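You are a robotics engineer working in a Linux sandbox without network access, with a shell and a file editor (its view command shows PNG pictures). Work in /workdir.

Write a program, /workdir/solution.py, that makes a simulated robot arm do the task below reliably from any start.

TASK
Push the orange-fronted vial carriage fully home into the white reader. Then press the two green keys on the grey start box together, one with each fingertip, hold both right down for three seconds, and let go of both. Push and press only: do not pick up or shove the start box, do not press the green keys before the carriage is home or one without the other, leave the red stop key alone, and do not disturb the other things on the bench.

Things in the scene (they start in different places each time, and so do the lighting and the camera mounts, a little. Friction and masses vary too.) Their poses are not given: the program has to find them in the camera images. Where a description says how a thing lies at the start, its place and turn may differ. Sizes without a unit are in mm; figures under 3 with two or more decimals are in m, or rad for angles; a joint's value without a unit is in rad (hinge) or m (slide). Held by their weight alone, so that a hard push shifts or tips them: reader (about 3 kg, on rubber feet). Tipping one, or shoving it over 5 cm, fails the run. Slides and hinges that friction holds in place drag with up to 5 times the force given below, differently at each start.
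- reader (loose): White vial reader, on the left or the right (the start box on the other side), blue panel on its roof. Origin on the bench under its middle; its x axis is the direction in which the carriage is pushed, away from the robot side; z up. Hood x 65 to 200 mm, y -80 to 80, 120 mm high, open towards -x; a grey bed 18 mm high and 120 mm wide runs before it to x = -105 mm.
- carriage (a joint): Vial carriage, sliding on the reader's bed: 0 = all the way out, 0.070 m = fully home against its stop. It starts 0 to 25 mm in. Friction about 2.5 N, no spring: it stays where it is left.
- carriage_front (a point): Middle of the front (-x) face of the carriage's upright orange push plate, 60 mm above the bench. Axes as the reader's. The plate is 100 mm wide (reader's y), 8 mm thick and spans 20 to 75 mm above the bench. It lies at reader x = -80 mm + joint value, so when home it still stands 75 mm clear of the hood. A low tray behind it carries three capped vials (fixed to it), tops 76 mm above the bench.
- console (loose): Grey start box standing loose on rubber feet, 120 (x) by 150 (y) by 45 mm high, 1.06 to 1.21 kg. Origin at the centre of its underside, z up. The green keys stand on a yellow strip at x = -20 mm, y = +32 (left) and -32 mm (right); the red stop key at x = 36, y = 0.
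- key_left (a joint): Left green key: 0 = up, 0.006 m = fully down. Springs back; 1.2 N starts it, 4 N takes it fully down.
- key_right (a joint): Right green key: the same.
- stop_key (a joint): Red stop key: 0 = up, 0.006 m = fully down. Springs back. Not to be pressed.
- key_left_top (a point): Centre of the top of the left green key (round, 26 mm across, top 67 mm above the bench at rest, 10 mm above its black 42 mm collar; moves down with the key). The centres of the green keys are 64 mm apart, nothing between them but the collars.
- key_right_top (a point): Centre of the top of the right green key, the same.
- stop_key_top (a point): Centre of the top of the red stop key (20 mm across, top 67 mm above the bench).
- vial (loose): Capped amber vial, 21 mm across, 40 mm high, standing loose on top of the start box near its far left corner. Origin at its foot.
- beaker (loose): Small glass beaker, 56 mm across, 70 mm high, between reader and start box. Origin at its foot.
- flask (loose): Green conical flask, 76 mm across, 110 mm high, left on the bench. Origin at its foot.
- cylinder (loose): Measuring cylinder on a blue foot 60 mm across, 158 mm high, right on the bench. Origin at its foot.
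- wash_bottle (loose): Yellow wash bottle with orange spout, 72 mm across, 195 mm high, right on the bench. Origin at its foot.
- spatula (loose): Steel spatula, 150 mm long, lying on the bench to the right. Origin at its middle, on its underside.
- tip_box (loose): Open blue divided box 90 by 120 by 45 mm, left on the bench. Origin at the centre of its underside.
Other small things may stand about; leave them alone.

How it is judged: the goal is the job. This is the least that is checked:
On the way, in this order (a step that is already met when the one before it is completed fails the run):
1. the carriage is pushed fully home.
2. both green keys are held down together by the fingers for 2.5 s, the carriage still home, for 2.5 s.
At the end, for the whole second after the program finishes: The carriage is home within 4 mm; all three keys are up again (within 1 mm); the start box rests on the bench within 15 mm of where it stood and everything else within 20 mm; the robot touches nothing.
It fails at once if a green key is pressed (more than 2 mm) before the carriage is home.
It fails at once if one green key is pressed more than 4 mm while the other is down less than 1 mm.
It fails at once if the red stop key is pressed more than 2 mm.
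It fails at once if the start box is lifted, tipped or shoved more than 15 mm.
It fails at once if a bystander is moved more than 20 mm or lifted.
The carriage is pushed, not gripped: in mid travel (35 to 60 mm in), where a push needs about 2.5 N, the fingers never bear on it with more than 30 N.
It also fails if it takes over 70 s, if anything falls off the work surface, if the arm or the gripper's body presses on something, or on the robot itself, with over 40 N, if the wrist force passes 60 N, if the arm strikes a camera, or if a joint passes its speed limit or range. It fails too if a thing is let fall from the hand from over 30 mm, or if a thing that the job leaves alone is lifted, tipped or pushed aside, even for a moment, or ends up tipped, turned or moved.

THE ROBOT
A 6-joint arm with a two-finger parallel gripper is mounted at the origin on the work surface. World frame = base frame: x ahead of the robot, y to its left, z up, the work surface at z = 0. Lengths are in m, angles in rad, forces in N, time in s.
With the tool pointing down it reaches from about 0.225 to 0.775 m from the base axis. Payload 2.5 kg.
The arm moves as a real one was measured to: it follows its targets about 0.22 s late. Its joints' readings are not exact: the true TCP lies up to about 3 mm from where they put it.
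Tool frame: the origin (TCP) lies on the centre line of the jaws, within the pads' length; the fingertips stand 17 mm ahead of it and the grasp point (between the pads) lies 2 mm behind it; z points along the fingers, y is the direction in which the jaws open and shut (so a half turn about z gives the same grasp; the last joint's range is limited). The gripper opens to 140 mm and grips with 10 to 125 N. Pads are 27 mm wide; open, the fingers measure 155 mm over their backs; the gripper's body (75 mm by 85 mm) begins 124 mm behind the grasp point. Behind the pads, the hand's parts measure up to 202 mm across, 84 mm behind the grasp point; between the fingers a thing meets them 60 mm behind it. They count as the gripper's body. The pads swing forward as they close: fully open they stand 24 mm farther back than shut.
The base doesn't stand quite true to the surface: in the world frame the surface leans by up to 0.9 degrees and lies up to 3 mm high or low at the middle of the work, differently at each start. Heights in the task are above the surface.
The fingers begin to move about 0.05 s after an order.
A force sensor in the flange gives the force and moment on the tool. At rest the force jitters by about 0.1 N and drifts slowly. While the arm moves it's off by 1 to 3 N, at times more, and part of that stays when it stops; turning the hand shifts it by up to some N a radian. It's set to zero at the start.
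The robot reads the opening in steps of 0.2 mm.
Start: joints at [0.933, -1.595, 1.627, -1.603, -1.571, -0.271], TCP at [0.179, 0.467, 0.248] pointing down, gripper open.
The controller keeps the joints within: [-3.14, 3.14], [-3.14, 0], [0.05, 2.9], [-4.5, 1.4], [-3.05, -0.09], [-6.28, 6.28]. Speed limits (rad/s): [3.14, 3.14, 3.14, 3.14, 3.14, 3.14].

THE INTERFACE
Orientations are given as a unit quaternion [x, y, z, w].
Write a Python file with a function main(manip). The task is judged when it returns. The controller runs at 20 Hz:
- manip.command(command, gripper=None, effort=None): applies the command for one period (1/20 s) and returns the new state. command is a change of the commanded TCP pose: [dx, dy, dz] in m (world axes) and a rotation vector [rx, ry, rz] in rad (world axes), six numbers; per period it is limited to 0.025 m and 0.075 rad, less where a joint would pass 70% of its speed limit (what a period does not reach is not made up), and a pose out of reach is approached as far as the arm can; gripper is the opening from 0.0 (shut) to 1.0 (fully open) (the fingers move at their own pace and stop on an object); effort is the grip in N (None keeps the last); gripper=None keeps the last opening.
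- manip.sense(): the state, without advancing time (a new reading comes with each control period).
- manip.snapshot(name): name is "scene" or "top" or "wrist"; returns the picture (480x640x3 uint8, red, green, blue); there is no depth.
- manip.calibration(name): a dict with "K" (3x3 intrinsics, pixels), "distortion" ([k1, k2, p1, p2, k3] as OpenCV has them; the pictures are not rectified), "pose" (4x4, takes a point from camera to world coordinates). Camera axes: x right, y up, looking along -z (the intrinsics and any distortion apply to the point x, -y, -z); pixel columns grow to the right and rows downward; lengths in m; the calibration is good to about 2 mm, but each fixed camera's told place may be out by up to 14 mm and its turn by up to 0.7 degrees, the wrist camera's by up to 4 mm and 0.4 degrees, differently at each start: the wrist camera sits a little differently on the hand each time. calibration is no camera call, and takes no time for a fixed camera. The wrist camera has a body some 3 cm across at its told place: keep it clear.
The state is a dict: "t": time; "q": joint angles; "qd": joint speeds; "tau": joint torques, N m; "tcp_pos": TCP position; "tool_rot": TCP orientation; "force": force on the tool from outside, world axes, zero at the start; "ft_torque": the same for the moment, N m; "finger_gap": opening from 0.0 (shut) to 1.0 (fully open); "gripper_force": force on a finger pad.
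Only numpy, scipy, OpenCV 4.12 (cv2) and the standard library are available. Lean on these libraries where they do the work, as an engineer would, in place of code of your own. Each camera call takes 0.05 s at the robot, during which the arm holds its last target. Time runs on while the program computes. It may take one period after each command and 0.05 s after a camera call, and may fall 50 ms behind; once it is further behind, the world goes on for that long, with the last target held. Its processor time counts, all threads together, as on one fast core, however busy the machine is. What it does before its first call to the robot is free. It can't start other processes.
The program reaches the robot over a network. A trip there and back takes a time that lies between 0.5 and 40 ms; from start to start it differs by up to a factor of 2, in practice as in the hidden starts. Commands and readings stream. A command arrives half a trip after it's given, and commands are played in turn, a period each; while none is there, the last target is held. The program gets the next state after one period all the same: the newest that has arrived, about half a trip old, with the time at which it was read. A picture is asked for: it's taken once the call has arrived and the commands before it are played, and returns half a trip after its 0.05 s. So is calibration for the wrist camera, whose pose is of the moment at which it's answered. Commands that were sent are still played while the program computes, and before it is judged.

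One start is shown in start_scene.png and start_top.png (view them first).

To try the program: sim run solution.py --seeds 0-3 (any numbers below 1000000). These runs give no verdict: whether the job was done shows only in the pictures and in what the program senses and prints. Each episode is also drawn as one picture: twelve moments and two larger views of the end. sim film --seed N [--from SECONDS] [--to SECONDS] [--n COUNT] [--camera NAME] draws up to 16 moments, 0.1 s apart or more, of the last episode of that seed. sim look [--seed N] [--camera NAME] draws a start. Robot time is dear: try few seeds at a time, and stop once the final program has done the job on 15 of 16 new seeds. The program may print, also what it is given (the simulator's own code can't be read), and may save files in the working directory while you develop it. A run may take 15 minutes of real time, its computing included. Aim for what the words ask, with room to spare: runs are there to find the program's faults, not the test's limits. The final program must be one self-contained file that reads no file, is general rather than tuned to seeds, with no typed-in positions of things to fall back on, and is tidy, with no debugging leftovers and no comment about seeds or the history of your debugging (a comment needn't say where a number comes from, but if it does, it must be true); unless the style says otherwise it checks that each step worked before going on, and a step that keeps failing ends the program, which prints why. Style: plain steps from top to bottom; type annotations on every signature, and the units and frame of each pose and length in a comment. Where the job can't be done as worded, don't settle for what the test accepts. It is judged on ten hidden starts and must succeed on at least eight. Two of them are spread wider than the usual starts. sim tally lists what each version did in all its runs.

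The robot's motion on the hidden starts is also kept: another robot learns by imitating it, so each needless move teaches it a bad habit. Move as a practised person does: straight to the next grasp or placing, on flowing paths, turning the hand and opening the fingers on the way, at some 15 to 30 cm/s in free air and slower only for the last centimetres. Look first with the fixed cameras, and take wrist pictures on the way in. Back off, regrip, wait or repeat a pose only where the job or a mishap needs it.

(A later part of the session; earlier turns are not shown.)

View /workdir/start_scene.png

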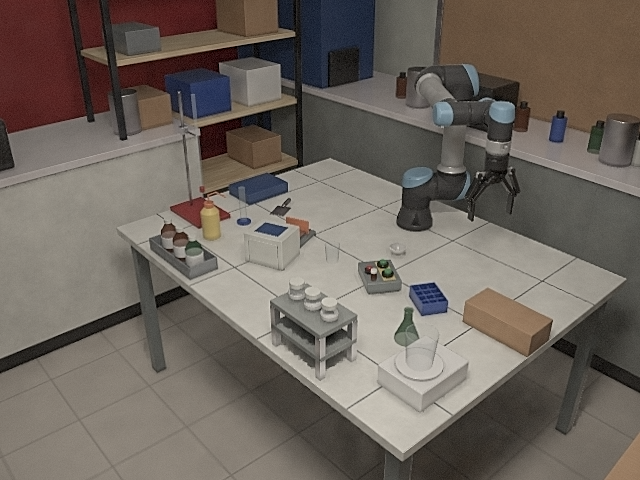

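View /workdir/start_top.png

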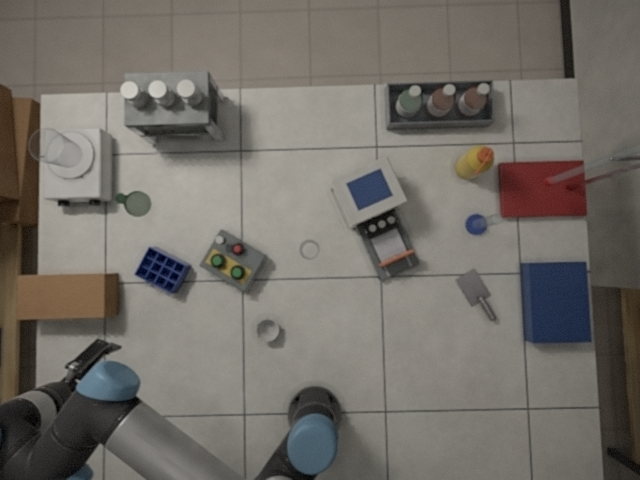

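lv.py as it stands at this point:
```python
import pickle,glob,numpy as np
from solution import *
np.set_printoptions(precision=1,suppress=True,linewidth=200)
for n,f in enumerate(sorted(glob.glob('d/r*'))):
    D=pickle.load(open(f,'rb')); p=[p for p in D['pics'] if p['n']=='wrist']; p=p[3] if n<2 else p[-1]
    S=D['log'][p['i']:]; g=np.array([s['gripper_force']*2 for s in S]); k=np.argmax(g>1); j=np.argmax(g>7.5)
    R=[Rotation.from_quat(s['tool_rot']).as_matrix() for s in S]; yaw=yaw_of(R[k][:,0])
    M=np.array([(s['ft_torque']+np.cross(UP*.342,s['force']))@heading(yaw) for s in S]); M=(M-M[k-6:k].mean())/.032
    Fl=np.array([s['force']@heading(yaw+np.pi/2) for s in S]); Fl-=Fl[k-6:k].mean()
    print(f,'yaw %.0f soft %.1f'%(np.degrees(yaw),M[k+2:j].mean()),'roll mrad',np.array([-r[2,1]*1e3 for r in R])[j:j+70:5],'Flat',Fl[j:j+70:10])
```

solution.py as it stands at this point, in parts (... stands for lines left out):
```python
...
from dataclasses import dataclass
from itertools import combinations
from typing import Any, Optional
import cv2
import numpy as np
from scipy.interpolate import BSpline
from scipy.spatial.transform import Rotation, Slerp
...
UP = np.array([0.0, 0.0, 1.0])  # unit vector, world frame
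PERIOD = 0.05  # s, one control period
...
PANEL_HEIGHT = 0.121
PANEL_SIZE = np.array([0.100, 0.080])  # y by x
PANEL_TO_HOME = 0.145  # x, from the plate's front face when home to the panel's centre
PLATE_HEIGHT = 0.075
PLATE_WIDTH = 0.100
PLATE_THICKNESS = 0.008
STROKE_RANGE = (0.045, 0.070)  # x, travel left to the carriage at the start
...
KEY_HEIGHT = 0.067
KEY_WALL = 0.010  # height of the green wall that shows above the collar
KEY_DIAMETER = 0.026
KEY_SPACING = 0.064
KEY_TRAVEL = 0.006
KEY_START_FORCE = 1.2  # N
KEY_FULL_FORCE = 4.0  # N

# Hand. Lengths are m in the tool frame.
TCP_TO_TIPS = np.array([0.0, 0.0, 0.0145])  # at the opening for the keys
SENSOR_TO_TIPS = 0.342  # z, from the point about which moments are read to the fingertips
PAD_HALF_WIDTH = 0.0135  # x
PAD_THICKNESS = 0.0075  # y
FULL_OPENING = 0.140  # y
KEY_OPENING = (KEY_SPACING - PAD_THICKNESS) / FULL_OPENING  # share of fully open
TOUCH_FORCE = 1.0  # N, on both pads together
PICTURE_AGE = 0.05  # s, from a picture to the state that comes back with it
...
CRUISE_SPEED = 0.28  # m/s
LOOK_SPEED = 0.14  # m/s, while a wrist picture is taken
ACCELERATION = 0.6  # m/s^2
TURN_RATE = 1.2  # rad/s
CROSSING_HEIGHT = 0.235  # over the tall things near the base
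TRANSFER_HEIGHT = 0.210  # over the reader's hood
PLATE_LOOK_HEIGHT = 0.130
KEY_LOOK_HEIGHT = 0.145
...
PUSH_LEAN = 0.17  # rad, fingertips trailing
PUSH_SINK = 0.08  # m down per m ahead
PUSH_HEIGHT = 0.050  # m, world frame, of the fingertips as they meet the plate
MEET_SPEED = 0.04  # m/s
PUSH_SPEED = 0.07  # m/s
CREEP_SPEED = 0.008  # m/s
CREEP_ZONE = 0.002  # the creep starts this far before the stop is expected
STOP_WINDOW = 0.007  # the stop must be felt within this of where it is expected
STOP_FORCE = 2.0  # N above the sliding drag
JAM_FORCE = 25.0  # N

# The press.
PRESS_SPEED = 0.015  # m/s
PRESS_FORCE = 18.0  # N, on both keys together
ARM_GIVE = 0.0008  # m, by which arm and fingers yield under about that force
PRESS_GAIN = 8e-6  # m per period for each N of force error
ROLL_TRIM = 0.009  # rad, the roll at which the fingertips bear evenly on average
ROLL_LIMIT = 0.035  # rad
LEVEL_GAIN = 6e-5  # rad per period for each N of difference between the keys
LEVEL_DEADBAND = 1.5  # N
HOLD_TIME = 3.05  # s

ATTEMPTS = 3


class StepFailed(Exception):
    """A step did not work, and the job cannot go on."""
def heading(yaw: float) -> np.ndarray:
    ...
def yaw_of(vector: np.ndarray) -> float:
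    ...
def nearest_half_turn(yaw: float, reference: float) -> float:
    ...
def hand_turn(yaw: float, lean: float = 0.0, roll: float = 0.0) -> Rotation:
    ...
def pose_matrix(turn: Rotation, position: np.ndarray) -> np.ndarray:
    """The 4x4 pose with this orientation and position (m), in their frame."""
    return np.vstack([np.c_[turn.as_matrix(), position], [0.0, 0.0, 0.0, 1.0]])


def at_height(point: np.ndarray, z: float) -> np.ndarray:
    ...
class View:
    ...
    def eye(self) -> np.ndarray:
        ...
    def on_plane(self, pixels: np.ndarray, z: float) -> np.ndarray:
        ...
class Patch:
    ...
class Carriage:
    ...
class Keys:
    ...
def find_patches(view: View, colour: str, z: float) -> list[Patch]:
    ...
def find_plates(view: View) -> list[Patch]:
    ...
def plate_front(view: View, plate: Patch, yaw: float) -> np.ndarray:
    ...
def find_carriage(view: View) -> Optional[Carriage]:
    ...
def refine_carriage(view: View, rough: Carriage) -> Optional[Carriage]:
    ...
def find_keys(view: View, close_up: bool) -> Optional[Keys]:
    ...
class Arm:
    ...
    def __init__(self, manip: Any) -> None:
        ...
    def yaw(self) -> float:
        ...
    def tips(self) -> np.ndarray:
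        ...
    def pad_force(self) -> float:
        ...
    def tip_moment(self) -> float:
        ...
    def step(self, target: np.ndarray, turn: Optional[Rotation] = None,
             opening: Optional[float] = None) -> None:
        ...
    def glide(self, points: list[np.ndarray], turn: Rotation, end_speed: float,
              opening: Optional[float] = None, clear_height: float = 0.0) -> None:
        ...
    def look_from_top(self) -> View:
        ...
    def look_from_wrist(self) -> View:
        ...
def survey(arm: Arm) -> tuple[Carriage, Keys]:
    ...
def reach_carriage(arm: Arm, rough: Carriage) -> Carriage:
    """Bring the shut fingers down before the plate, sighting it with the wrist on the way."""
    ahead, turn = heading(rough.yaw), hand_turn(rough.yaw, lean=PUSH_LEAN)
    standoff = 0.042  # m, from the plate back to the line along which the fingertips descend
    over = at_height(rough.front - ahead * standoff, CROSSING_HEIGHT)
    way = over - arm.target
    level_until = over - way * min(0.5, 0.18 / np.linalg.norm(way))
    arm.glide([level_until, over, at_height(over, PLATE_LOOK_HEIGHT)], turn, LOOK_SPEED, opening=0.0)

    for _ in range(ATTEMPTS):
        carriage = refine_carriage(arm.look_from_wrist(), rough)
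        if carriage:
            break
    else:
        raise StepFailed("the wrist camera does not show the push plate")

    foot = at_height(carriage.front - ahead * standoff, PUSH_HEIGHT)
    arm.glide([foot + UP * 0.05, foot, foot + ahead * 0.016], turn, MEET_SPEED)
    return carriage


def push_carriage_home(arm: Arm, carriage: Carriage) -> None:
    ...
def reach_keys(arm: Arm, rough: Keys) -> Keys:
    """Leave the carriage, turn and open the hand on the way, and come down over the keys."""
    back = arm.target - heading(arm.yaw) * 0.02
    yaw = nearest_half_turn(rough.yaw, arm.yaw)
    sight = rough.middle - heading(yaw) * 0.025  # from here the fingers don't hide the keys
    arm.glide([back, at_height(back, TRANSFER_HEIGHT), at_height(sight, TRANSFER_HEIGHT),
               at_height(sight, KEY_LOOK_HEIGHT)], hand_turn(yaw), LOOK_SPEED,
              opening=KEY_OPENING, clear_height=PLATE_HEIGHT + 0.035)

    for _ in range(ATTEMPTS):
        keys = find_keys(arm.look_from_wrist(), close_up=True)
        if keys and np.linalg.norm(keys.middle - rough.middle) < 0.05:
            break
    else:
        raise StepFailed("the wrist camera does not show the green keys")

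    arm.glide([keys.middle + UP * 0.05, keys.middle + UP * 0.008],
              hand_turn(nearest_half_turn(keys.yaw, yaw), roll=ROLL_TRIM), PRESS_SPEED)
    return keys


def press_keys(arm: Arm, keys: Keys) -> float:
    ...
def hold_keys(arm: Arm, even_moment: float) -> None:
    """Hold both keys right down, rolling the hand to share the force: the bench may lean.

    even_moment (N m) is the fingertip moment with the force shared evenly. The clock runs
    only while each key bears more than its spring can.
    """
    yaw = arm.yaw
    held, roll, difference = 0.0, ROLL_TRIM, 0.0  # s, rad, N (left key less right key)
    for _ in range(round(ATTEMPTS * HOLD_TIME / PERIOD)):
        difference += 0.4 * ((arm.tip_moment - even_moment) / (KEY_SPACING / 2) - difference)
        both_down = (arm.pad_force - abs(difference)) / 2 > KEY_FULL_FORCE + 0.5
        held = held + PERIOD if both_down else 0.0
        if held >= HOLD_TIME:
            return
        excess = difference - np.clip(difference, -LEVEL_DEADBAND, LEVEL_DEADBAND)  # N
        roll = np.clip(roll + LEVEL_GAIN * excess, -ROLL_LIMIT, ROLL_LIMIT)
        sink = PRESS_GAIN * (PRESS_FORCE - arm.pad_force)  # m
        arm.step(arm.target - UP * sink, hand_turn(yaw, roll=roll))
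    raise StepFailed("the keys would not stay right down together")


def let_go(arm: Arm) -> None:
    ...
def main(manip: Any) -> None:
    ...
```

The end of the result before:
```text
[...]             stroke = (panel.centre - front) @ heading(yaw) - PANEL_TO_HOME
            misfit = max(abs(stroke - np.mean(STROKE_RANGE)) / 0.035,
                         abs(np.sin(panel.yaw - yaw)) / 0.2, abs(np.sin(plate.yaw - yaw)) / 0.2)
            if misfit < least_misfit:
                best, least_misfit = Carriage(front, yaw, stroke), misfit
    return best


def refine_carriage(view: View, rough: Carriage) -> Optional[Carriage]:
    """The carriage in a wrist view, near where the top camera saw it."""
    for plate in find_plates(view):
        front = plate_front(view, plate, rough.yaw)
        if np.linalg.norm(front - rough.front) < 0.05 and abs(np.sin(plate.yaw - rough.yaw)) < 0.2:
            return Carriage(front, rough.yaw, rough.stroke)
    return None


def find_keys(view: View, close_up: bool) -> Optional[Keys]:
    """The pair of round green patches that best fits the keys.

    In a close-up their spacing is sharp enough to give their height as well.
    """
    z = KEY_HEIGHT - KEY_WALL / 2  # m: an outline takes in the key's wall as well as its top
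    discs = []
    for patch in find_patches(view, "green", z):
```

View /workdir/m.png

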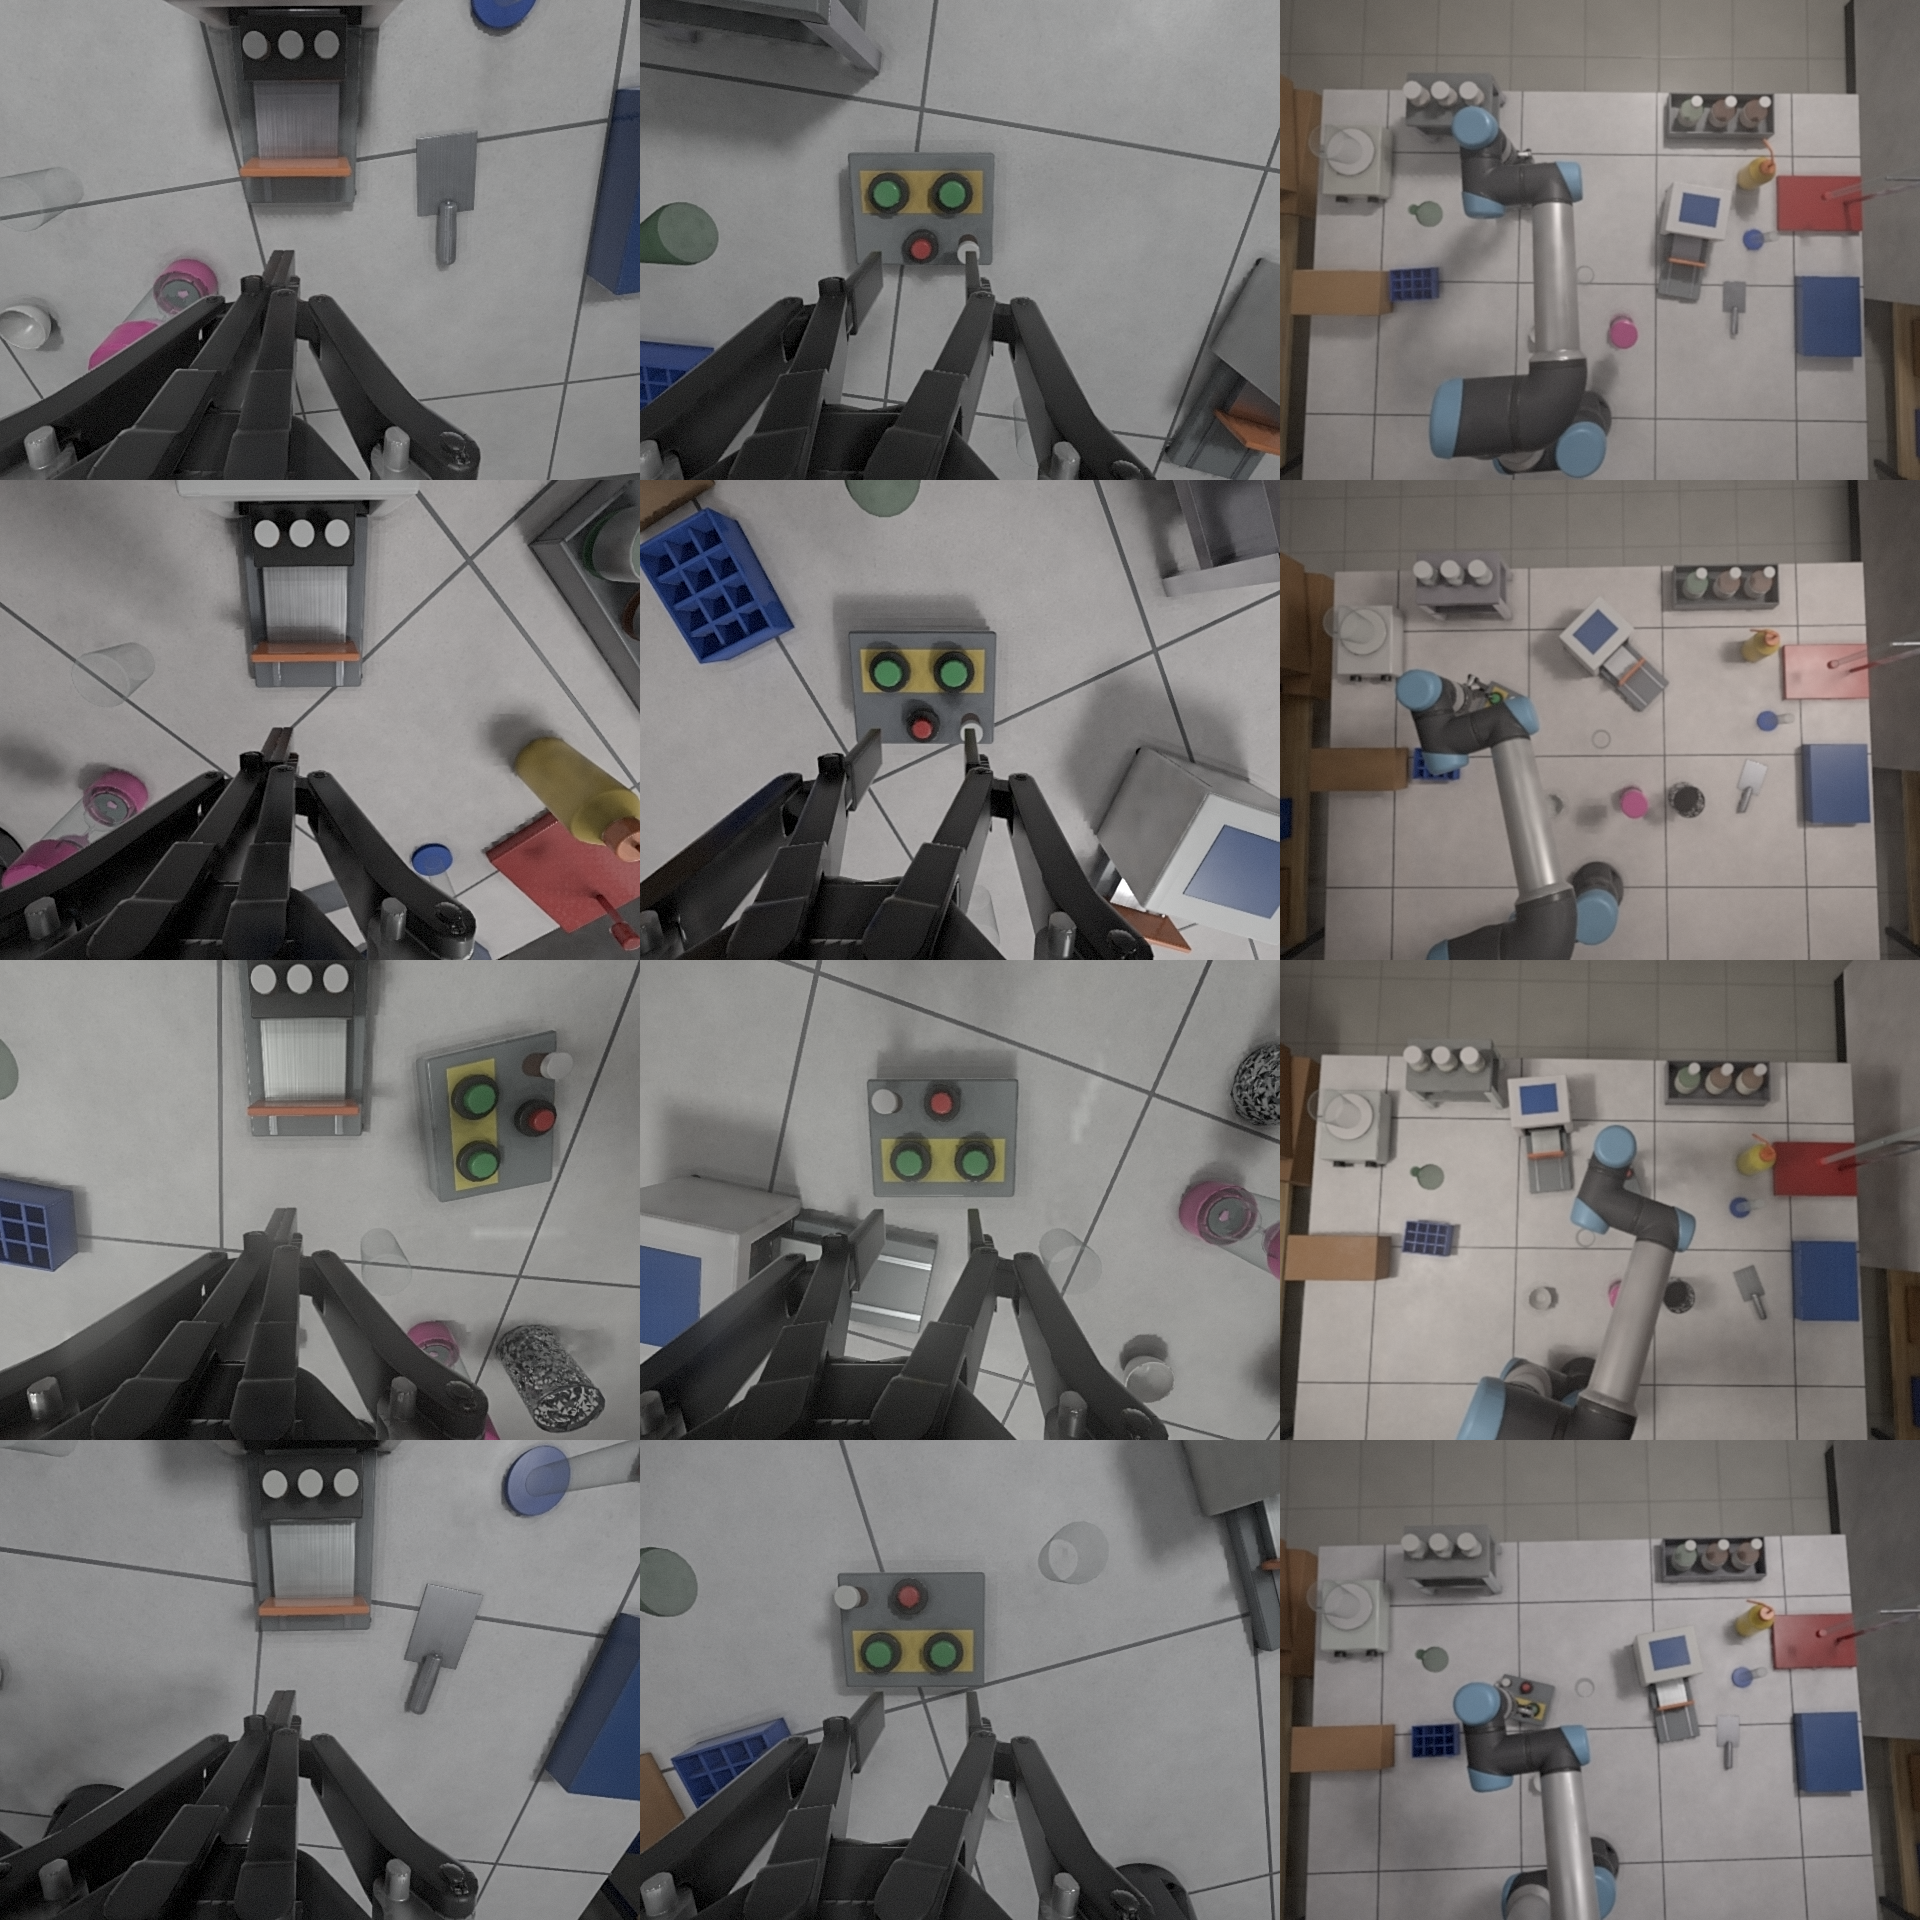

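```bash
cd /workdir; python3 - <<'E'
s=open('solution.py').read()
def r(a,b):
    global s
    assert a in s,a
    s=s.replace(a,b)
r("ROLL_TRIM = 0.009  # rad, the roll at which the fingertips bear evenly on average\n","")
r("ROLL_LIMIT = 0.035","ROLL_LIMIT = 0.03")
r(", roll=ROLL_TRIM)",")")
r("0.0, ROLL_TRIM, 0.0","0.0, 0.0, 0.0")
r("PRESS_FORCE = 18.0  # N, on both keys together\n","PRESS_FORCE = 22.0  # N, on both keys together\n")
r("ARM_GIVE = 0.0008 ","ARM_GIVE = 0.001 ")
r("LEVEL_GAIN = 6e-5","LEVEL_GAIN = 5e-5")
r("HOLD_TIME =","DOWN_FORCE = 7.0  # N on one key: its spring's full force plus room for sensor drift\nHOLD_TIME =")
r("> KEY_FULL_FORCE + 0.5","> DOWN_FORCE")
r("PRESS_GAIN * (PRESS_FORCE - arm.pad_force)  # m","PRESS_GAIN * min(PRESS_FORCE - arm.pad_force, 6.0)  # m")
r("    arm.glide([level_until, over, at_height(over, PLATE_LOOK_HEIGHT)], turn, LOOK_SPEED, opening=0.0)","    arm.glide([level_until, over, at_height(over, PLATE_LOOK_HEIGHT)], turn, LOOK_SPEED,\n              opening=0.0)")
r('''    arm.glide([keys.middle + UP * 0.05, keys.middle + UP * 0.008],''','''    arm.glide([keys.middle + UP * 0.05, keys.middle + UP * 0.008],''')
open('solution.py','w').write(s)
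E
cat solution.py wrap.txt > dev.py; sim run dev.py --seeds 245,221,2; python3 an2.py $(ls d/r* | tail -3) | awk '/^=====|^reader/{print;p=0} /^keys/{p=1} p'; python3 lv.py | tail -3
```

```text
seed 245: ran (17.18 s)
  peaks (forces smoothed over 0.04 s; joint_speed as a share of its limit): {'wrist_N': 24.58, 'joint_speed': 0.3}
  printed:
    Done: carriage home, both keys held for three seconds and let go.
    d/r017_21109.pkl
seed 221: ran (15.82 s)
  peaks (forces smoothed over 0.04 s; joint_speed as a share of its limit): {'wrist_N': 24.58, 'joint_speed': 0.29}
  printed:
    Done: carriage home, both keys held for three seconds and let go.
    d/r016_21111.pkl
seed 2: ran (15.82 s)
  peaks (forces smoothed over 0.04 s; joint_speed as a share of its limit): {'wrist_N': 24.54, 'joint_speed': 0.2}
  printed:
    Done: carriage home, both keys held for three seconds and let go.
    d/r018_21113.pkl
seed 2 drawn, picture: /workdir/pics/film_19_2.png
seed 221 drawn, picture: /workdir/pics/film_19_221.png
seed 245 drawn, picture: /workdir/pics/film_19_245.png
3 run
===== d/r016_21111.pkl stroke 65.4
reader moved [ 0.  -0.1  0. ] left(top) [np.float64(3.3)]
keys k 27 z [ 66.4  65.   63.6  62.2  60.8  59.9  59.8  59.8  59.7  59.7  59.6  59.6  59.6  59.6  59.6  59.6  59.6  59.6  59.7  59.6  59.6  59.6  59.6  59.6  59.6  59.6  59.6  59.6  59.6  59.6  59.6  59.6  59.6  59.6  59.6  59.6
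  59.6  59.6  59.6  59.6  59.6  59.6  59.6  59.6  59.6  59.7  60.5  64.8  73.8  87.5 102. ]
pad [ 0.   3.   4.3  5.6  6.9 12.1 16.4 18.7 20.2 21.  21.8 22.2 22.2 22.2 22.1 22.  21.9 21.8 21.8 21.8 21.8 21.9 21.9 21.9 21.9 21.9 22.  22.  22.  22.  22.  22.  22.  22.  22.  22.  22.  22.  22.  22.  22.  22.  22.
 22.  22.  19.4  7.   2.8  0.   0.   0. ]
diff [  2.6  -1.3  -6.7  -5.9  -4.  -10.9 -15.7 -19.6 -17.8 -21.  -20.5 -14.  -13.5  -7.5  -3.3  -5.8  -1.8  -1.6  -1.9  -1.4  -1.8  -1.9  -2.7  -0.3  -2.4  -1.1  -0.1  -3.7  -1.8  -4.5  -5.7  -4.9  -5.2  -1.3  -4.4  -4.1
  -4.1  -4.7  -4.1  -3.8  -5.1  -3.4  -5.3  -4.2  -3.3  -3.6  -2.8  -2.1   1.8   4.7   4.6]
gaps [0.14, 0.13] first 0.15
===== d/r017_21109.pkl stroke 51.2
reader moved [ 0.2 -0.   0. ] left(top) [np.float64(0.1)]
keys k 23 z [ 66.1  64.6  63.3  61.9  60.5  59.5  59.2  59.1  59.1  59.1  59.   59.   59.   58.9  58.9  58.9  58.9  58.9  58.9  58.9  58.9  58.9  58.8  58.9  58.8  58.8  58.8  58.8  58.8  58.8  58.8  58.8  58.8  58.8  58.8  58.8
  58.8  58.8  58.8  58.8  58.9  58.8  58.8  58.8  58.8  58.8  58.8  58.8  58.8  58.8  59.1  61.   67.4  78.9  93.6 107.2]
pad [ 0.   2.6  3.9  5.2  6.5  7.4 12.3 14.1 15.3 16.2 17.1 17.8 18.5 19.  19.4 19.9 20.4 20.7 21.1 21.3 21.5 21.6 21.7 21.8 21.9 21.9 21.9 21.9 21.9 21.9 21.9 21.9 21.9 22.  22.  22.  22.  22.  22.  22.  22.  22.  22.
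 22.  22.  22.  22.  22.  22.  21.9 12.8  5.8  0.   0.   0.   0. ]
diff [  0.7  -1.    0.3 -10.7  -2.8   1.2  -4.2  -4.   -9.   -7.9  -9.  -13.3 -14.7 -12.4 -13.6 -13.7 -12.9 -11.8  -7.4  -5.2  -3.3   1.   -2.6  -3.2   1.3   0.5  -0.   -2.1  -1.6  -3.1  -6.1  -4.2  -3.   -3.9  -3.9  -2.2
  -5.9  -2.6  -3.8  -0.7  -3.8  -5.6  -3.4  -2.5  -2.   -3.7  -4.3  -1.4  -3.9  -2.1  -2.7  -2.3   6.2  -2.5   9.1   5.4]
gaps [0.13, 0.14] first 0.1583
===== d/r018_21113.pkl stroke 61.7
reader moved [0.  0.1 0. ] left(top) [np.float64(2.6)]
keys k 23 z [ 66.   64.5  63.1  61.7  60.3  59.2  59.1  59.   59.   58.9  58.9  58.9  58.9  58.8  58.8  58.8  58.8  58.8  58.8  58.8  58.8  58.8  58.8  58.8  58.8  58.8  58.8  58.8  58.8  58.8  58.8  58.8  58.8  58.8  58.8  58.8
  58.8  58.8  58.8  58.8  58.8  58.8  58.8  58.8  58.8  58.8  58.8  58.8  58.8  58.8  58.8  59.6  64.   73.   86.6 101.1]
pad [ 0.   2.7  4.   5.3  6.6 12.7 17.6 20.  21.4 22.1 22.3 22.1 21.8 21.4 20.9 21.  21.1 21.2 21.3 21.3 21.4 21.6 21.7 21.8 21.8 21.9 22.  22.  22.  22.1 22.1 22.1 22.  22.  22.  22.  22.  22.  22.  22.  22.  22.  22.
 22.  22.  22.  22.  22.  22.  22.  19.4  7.   2.8  0.   0.   0. ]
diff [-4.7 -3.7 -0.8  3.9  0.3  1.9  8.2 10.1 11.4 11.3 13.  15.9 16.6 13.8 15.4 12.4 10.6  6.7  1.5  1.8 -0.8 -2.9  0.3 -1.6 -0.7 -2.4 -1.7  0.  -0.9 -2.9 -4.2 -1.7 -0.4 -4.8 -1.8 -1.2  0.  -1.1  0.1 -2.6 -3.1 -1.1 -1.
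 -1.6 -1.6 -1.2 -1.5 -2.1 -1.1 -3.  -2.5 -2.4 -3.8 -5.4 -8.  -0.5]
gaps [0.13, 0.13] first 0.15
d/r016_21111.pkl yaw -71 soft -5.2 roll mrad [ 0.4  0.7 -0.9 -3.8 -6.3 -7.2 -7.3 -7.  -6.8 -6.5 -6.2 -6.1 -6.1 -6.1] Flat [-3.2 -6.6 -7.7 -7.7 -7.9 -7.6 -7.7]
d/r017_21109.pkl yaw 9 soft -3.6 roll mrad [-0.2 -0.4 -0.6 -1.2 -2.7 -4.5 -5.8 -6.3 -6.2 -5.9 -5.6 -5.4 -5.4 -5.3] Flat [ 0.1  0.3  0.1 -0.1 -0.2 -0.2 -0.5]
d/r018_21113.pkl yaw -18 soft -0.1 roll mrad [-0.2 -0.5  0.6  3.2  6.6  9.8 12.1 12.9 13.  12.9 12.9 12.9 12.8 12.8] Flat [2.2 3.  2.8 3.4 3.5 3.8 3.5]
```

```bash
cd /workdir; awk 'length>100' solution.py; sim run solution.py --seeds 5000-5007
```

```text
seed 5000: ran (15.37 s)
  peaks (forces smoothed over 0.04 s; joint_speed as a share of its limit): {'wrist_N': 32.07, 'joint_speed': 0.26}
  printed:
    Done: carriage home, both keys held for three seconds and let go.
seed 5001: ran (17.26 s)
  peaks (forces smoothed over 0.04 s; joint_speed as a share of its limit): {'wrist_N': 24.21, 'joint_speed': 0.41}
  printed:
    Done: carriage home, both keys held for three seconds and let go.
seed 5002: ran (16.38 s)
  peaks (forces smoothed over 0.04 s; joint_speed as a share of its limit): {'wrist_N': 24.55, 'joint_speed': 0.26}
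  printed:
    Done: carriage home, both keys held for three seconds and let go.
seed 5003: ran (14.25 s)
  peaks (forces smoothed over 0.04 s; joint_speed as a share of its limit): {'wrist_N': 30.43, 'joint_speed': 0.44}
  printed:
    Done: carriage home, both keys held for three seconds and let go.
seed 5004: ran (17.23 s)
  peaks (forces smoothed over 0.04 s; joint_speed as a share of its limit): {'wrist_N': 24.41, 'joint_speed': 0.3}
  printed:
    Done: carriage home, both keys held for three seconds and let go.
seed 5005: ran (16.52 s)
  peaks (forces smoothed over 0.04 s; joint_speed as a share of its limit): {'wrist_N': 24.43, 'joint_speed': 0.31}
  printed:
    Done: carriage home, both keys held for three seconds and let go.
seed 5006: ran (15.97 s)
  peaks (forces smoothed over 0.04 s; joint_speed as a share of its limit): {'wrist_N': 30.97, 'joint_speed': 0.51}
  printed:
    Done: carriage home, both keys held for three seconds and let go.
seed 5007: ran (17.26 s)
  peaks (forces smoothed over 0.04 s; joint_speed as a share of its limit): {'wrist_N': 24.39, 'joint_speed': 0.33}
  printed:
    Done: carriage home, both keys held for three seconds and let go.
seed 5000 drawn, picture: /workdir/pics/film_27_5000.png
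seed 5001 drawn, picture: /workdir/pics/film_27_5001.png
seed 5002 drawn, picture: /workdir/pics/film_27_5002.png
seed 5003 drawn, picture: /workdir/pics/film_27_5003.png
seed 5004 drawn, picture: /workdir/pics/film_27_5004.png
seed 5005 drawn, picture: /workdir/pics/film_27_5005.png
seed 5006 drawn, picture: /workdir/pics/film_27_5006.png
seed 5007 drawn, picture: /workdir/pics/film_27_5007.png
8 run
```

```bash
cd /workdir; sim run solution.py --seeds 5008-5015 | grep -v drawn
cat > ends.py <<'E'
import cv2,numpy as np,glob,sys
o=[]
for s in range(int(sys.argv[1]),int(sys.argv[1])+8):
    im=cv2.imread(sorted(glob.glob(f'pics/film_*_{s}.png'))[-1])[675:]
    w=im[110:330,170:430]; t=im[110:330,690:1120]
    st=cv2.resize(cv2.imread(f'st{s}.png'),(600,450))[110:330,90:520]
    o.append(np.hstack([w,st,t]))
cv2.imwrite(sys.argv[2],np.vstack(o))
E
for s in $(seq 5000 5015); do cp $(sim look --seed $s --camera top | awk '{print $2}') st$s.png; done; python3 ends.py 5000 m.png; python3 ends.py 5008 m2.png; sim tally
```

View /workdir/m.png

View /workdir/m2.png

```text
seed 5008: ran (14.49 s)
  peaks (forces smoothed over 0.04 s; joint_speed as a share of its limit): {'wrist_N': 26.44, 'joint_speed': 0.21}
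  printed:
    Done: carriage home, both keys held for three seconds and let go.
seed 5009: ran (17.59 s)
  peaks (forces smoothed over 0.04 s; joint_speed as a share of its limit): {'wrist_N': 24.49, 'joint_speed': 0.25}
  printed:
    Done: carriage home, both keys held for three seconds and let go.
seed 5010: ran (16.78 s)
  peaks (forces smoothed over 0.04 s; joint_speed as a share of its limit): {'wrist_N': 25.38, 'joint_speed': 0.48}
  printed:
    Done: carriage home, both keys held for three seconds and let go.
seed 5011: ran (14.25 s)
  peaks (forces smoothed over 0.04 s; joint_speed as a share of its limit): {'wrist_N': 30.04, 'joint_speed': 0.2}
  printed:
    Done: carriage home, both keys held for three seconds and let go.
seed 5012: ran (15.22 s)
  peaks (forces smoothed over 0.04 s; joint_speed as a share of its limit): {'wrist_N': 26.6, 'joint_speed': 0.2}
  printed:
    Done: carriage home, both keys held for three seconds and let go.
seed 5013: ran (15.45 s)
  peaks (forces smoothed over 0.04 s; joint_speed as a share of its limit): {'wrist_N': 26.48, 'joint_speed': 0.54}
  printed:
    Done: carriage home, both keys held for three seconds and let go.
seed 5014: ran (15.54 s)
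  peaks (forces smoothed over 0.04 s; joint_speed as a share of its limit): {'wrist_N': 31.68, 'joint_speed': 0.19}
  printed:
    Done: carriage home, both keys held for three seconds and let go.
seed 5015: ran (15.1 s)
  peaks (forces smoothed over 0.04 s; joint_speed as a share of its limit): {'wrist_N': 25.81, 'joint_speed': 0.24}
  printed:
    Done: carriage home, both keys held for three seconds and let go.
8 run
version 1, probe.py: 2 runs, on seeds 0-1; peak wrist force 0 N, highest fall 0 mm, largest shift of a thing to be left alone 0 mm
version 2, dev.py: 2 runs, on seeds 0-1; peak wrist force 60 N, highest fall 0 mm, largest shift of a thing to be left alone 0 mm
version 3, dev.py: 4 runs, on seeds 1-4; peak wrist force 24 N, highest fall 0 mm, largest shift of a thing to be left alone 0 mm
version 4, dev.py: 4 runs, on seeds 0-1,5,9; peak wrist force 26 N, highest fall 0 mm, largest shift of a thing to be left alone 0 mm
version 5, dev.py: 4 runs, on seeds 220-221,245,269; peak wrist force 28 N, highest fall 0 mm, largest shift of a thing to be left alone 0 mm
version 6, dev.py: 3 runs, on seeds 2,221,245; peak wrist force 25 N, highest fall 0 mm, largest shift of a thing to be left alone 0 mm
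version 7, solution.py as it stands: 16 runs, on seeds 5000-5015; peak wrist force 32 N, highest fall 0 mm, largest shift of a thing to be left alone 0 mm
```

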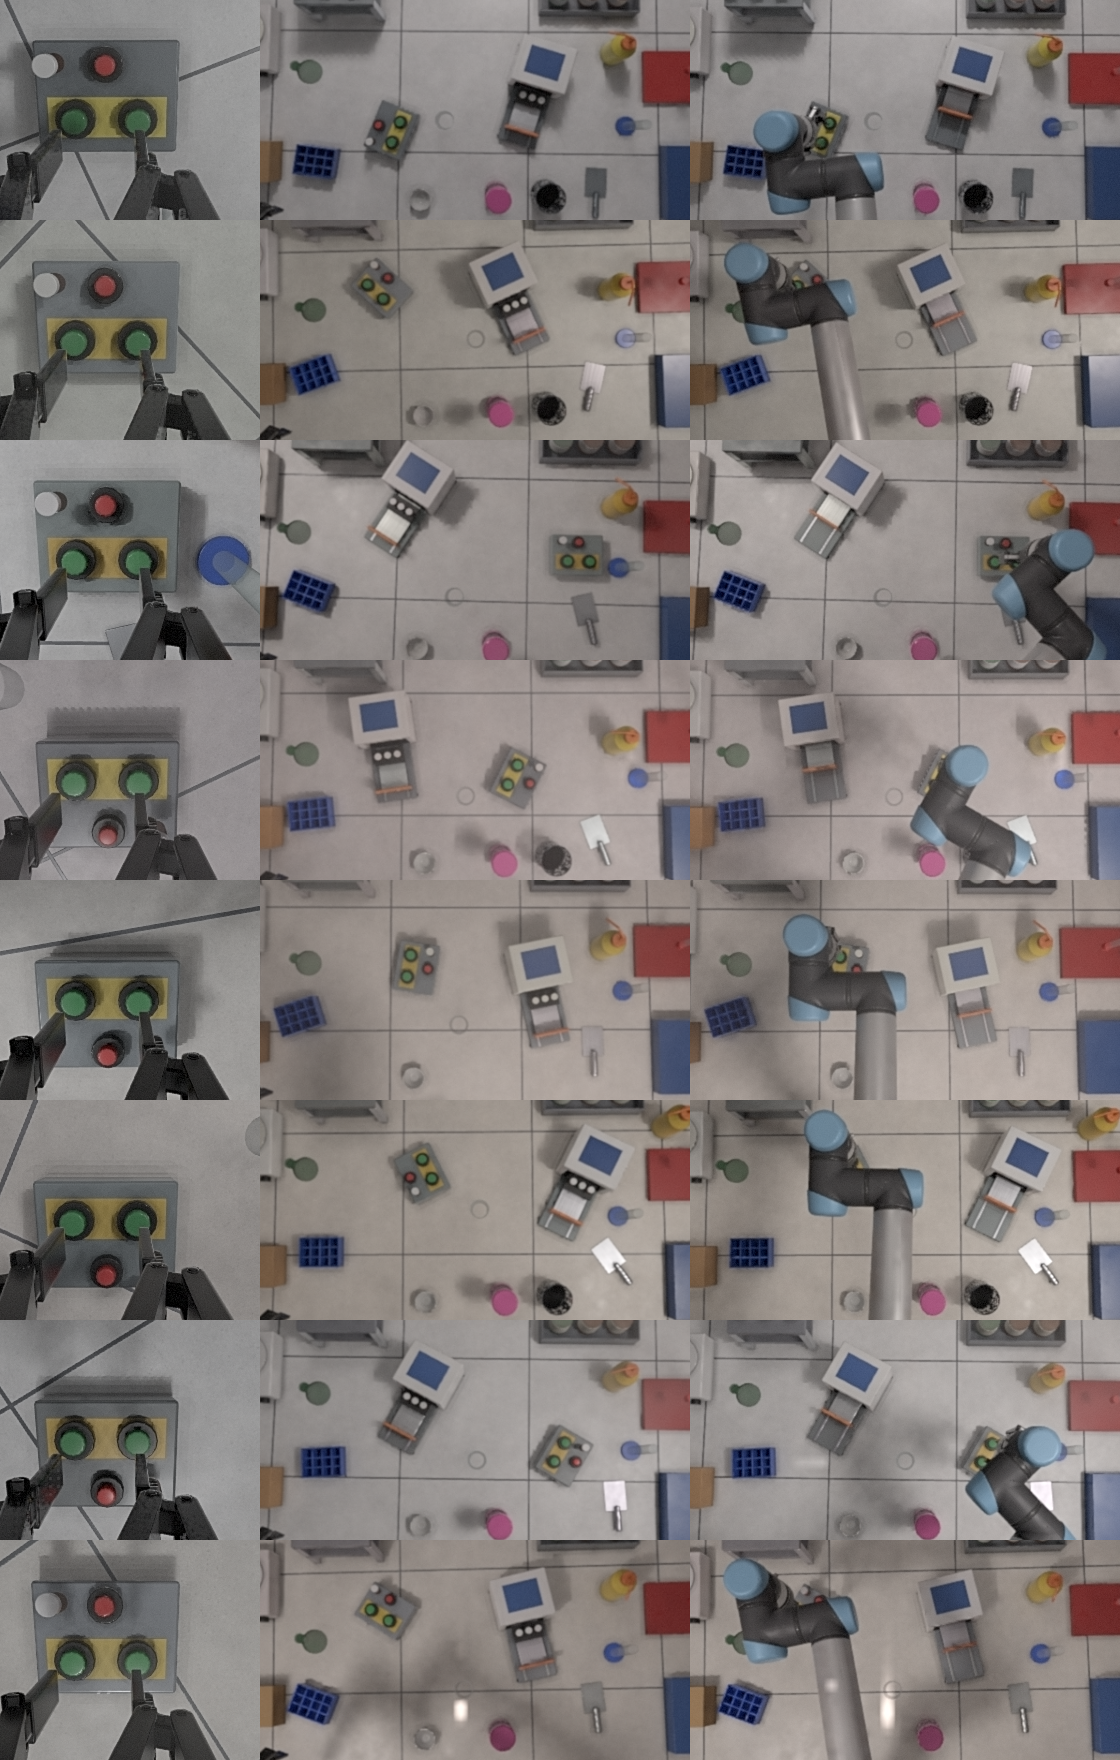

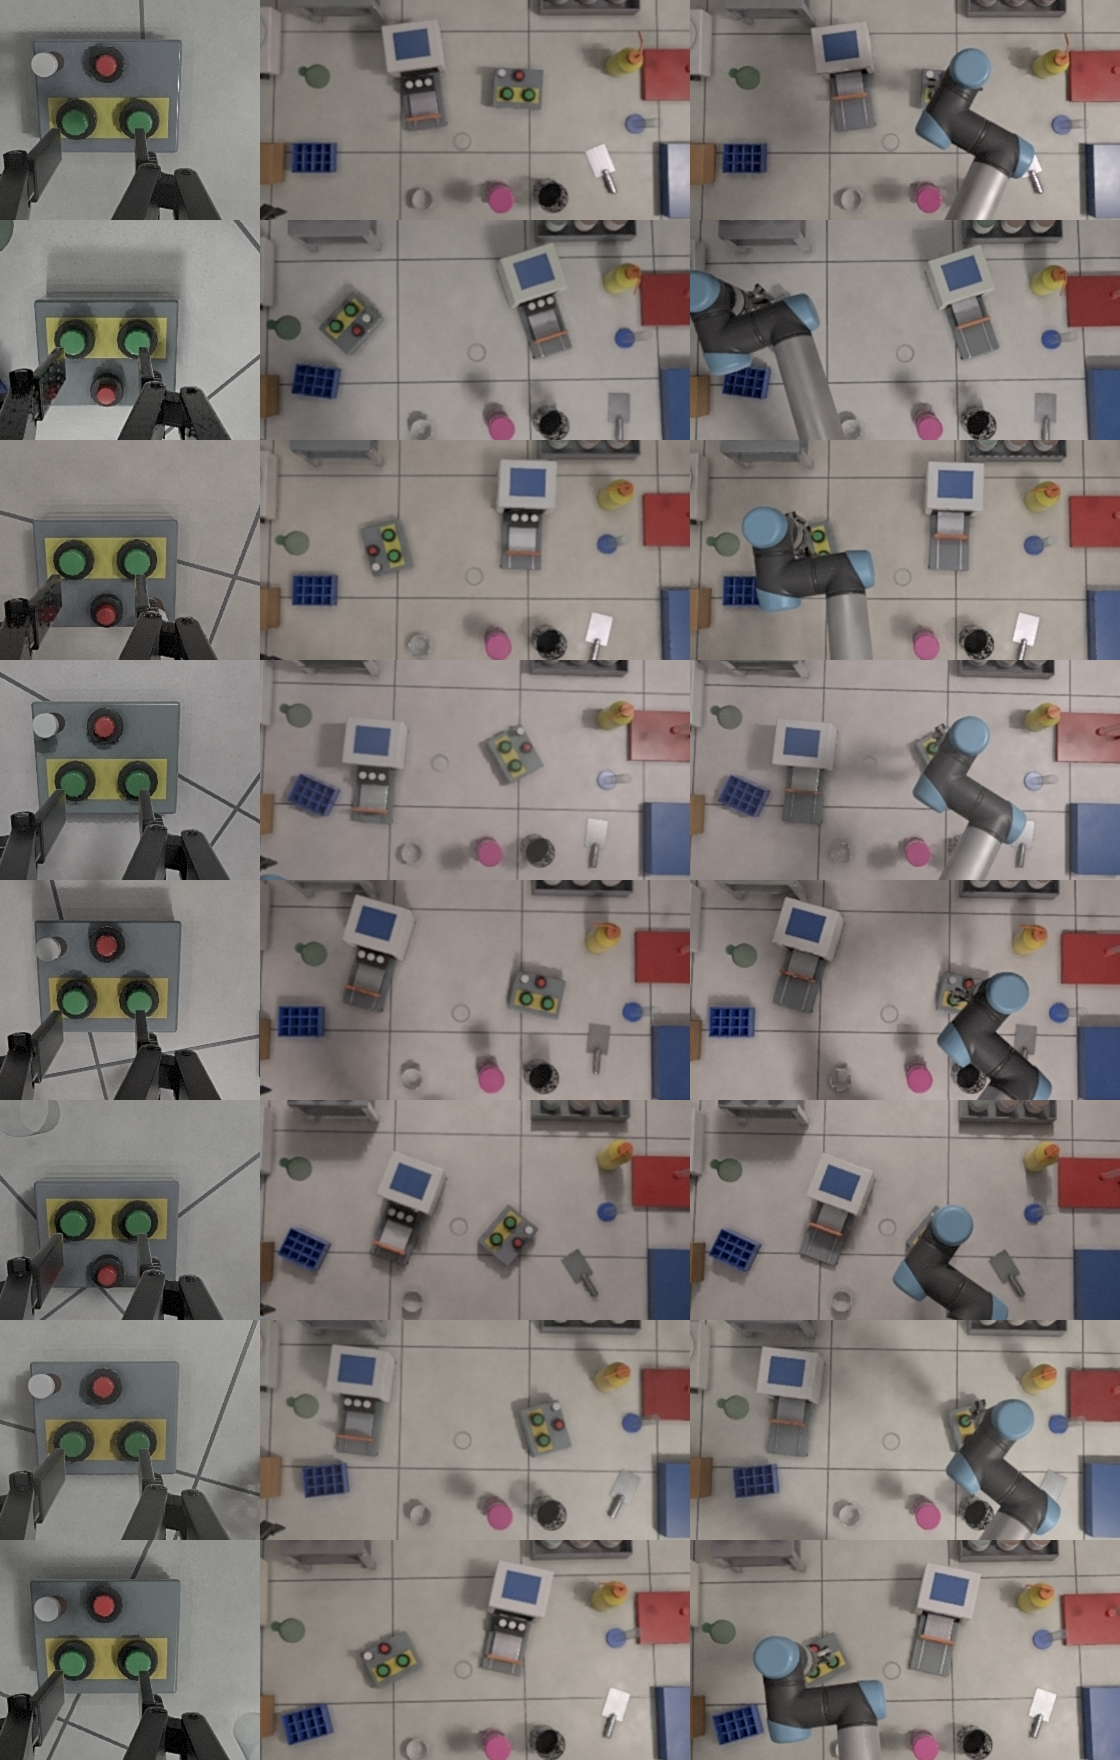

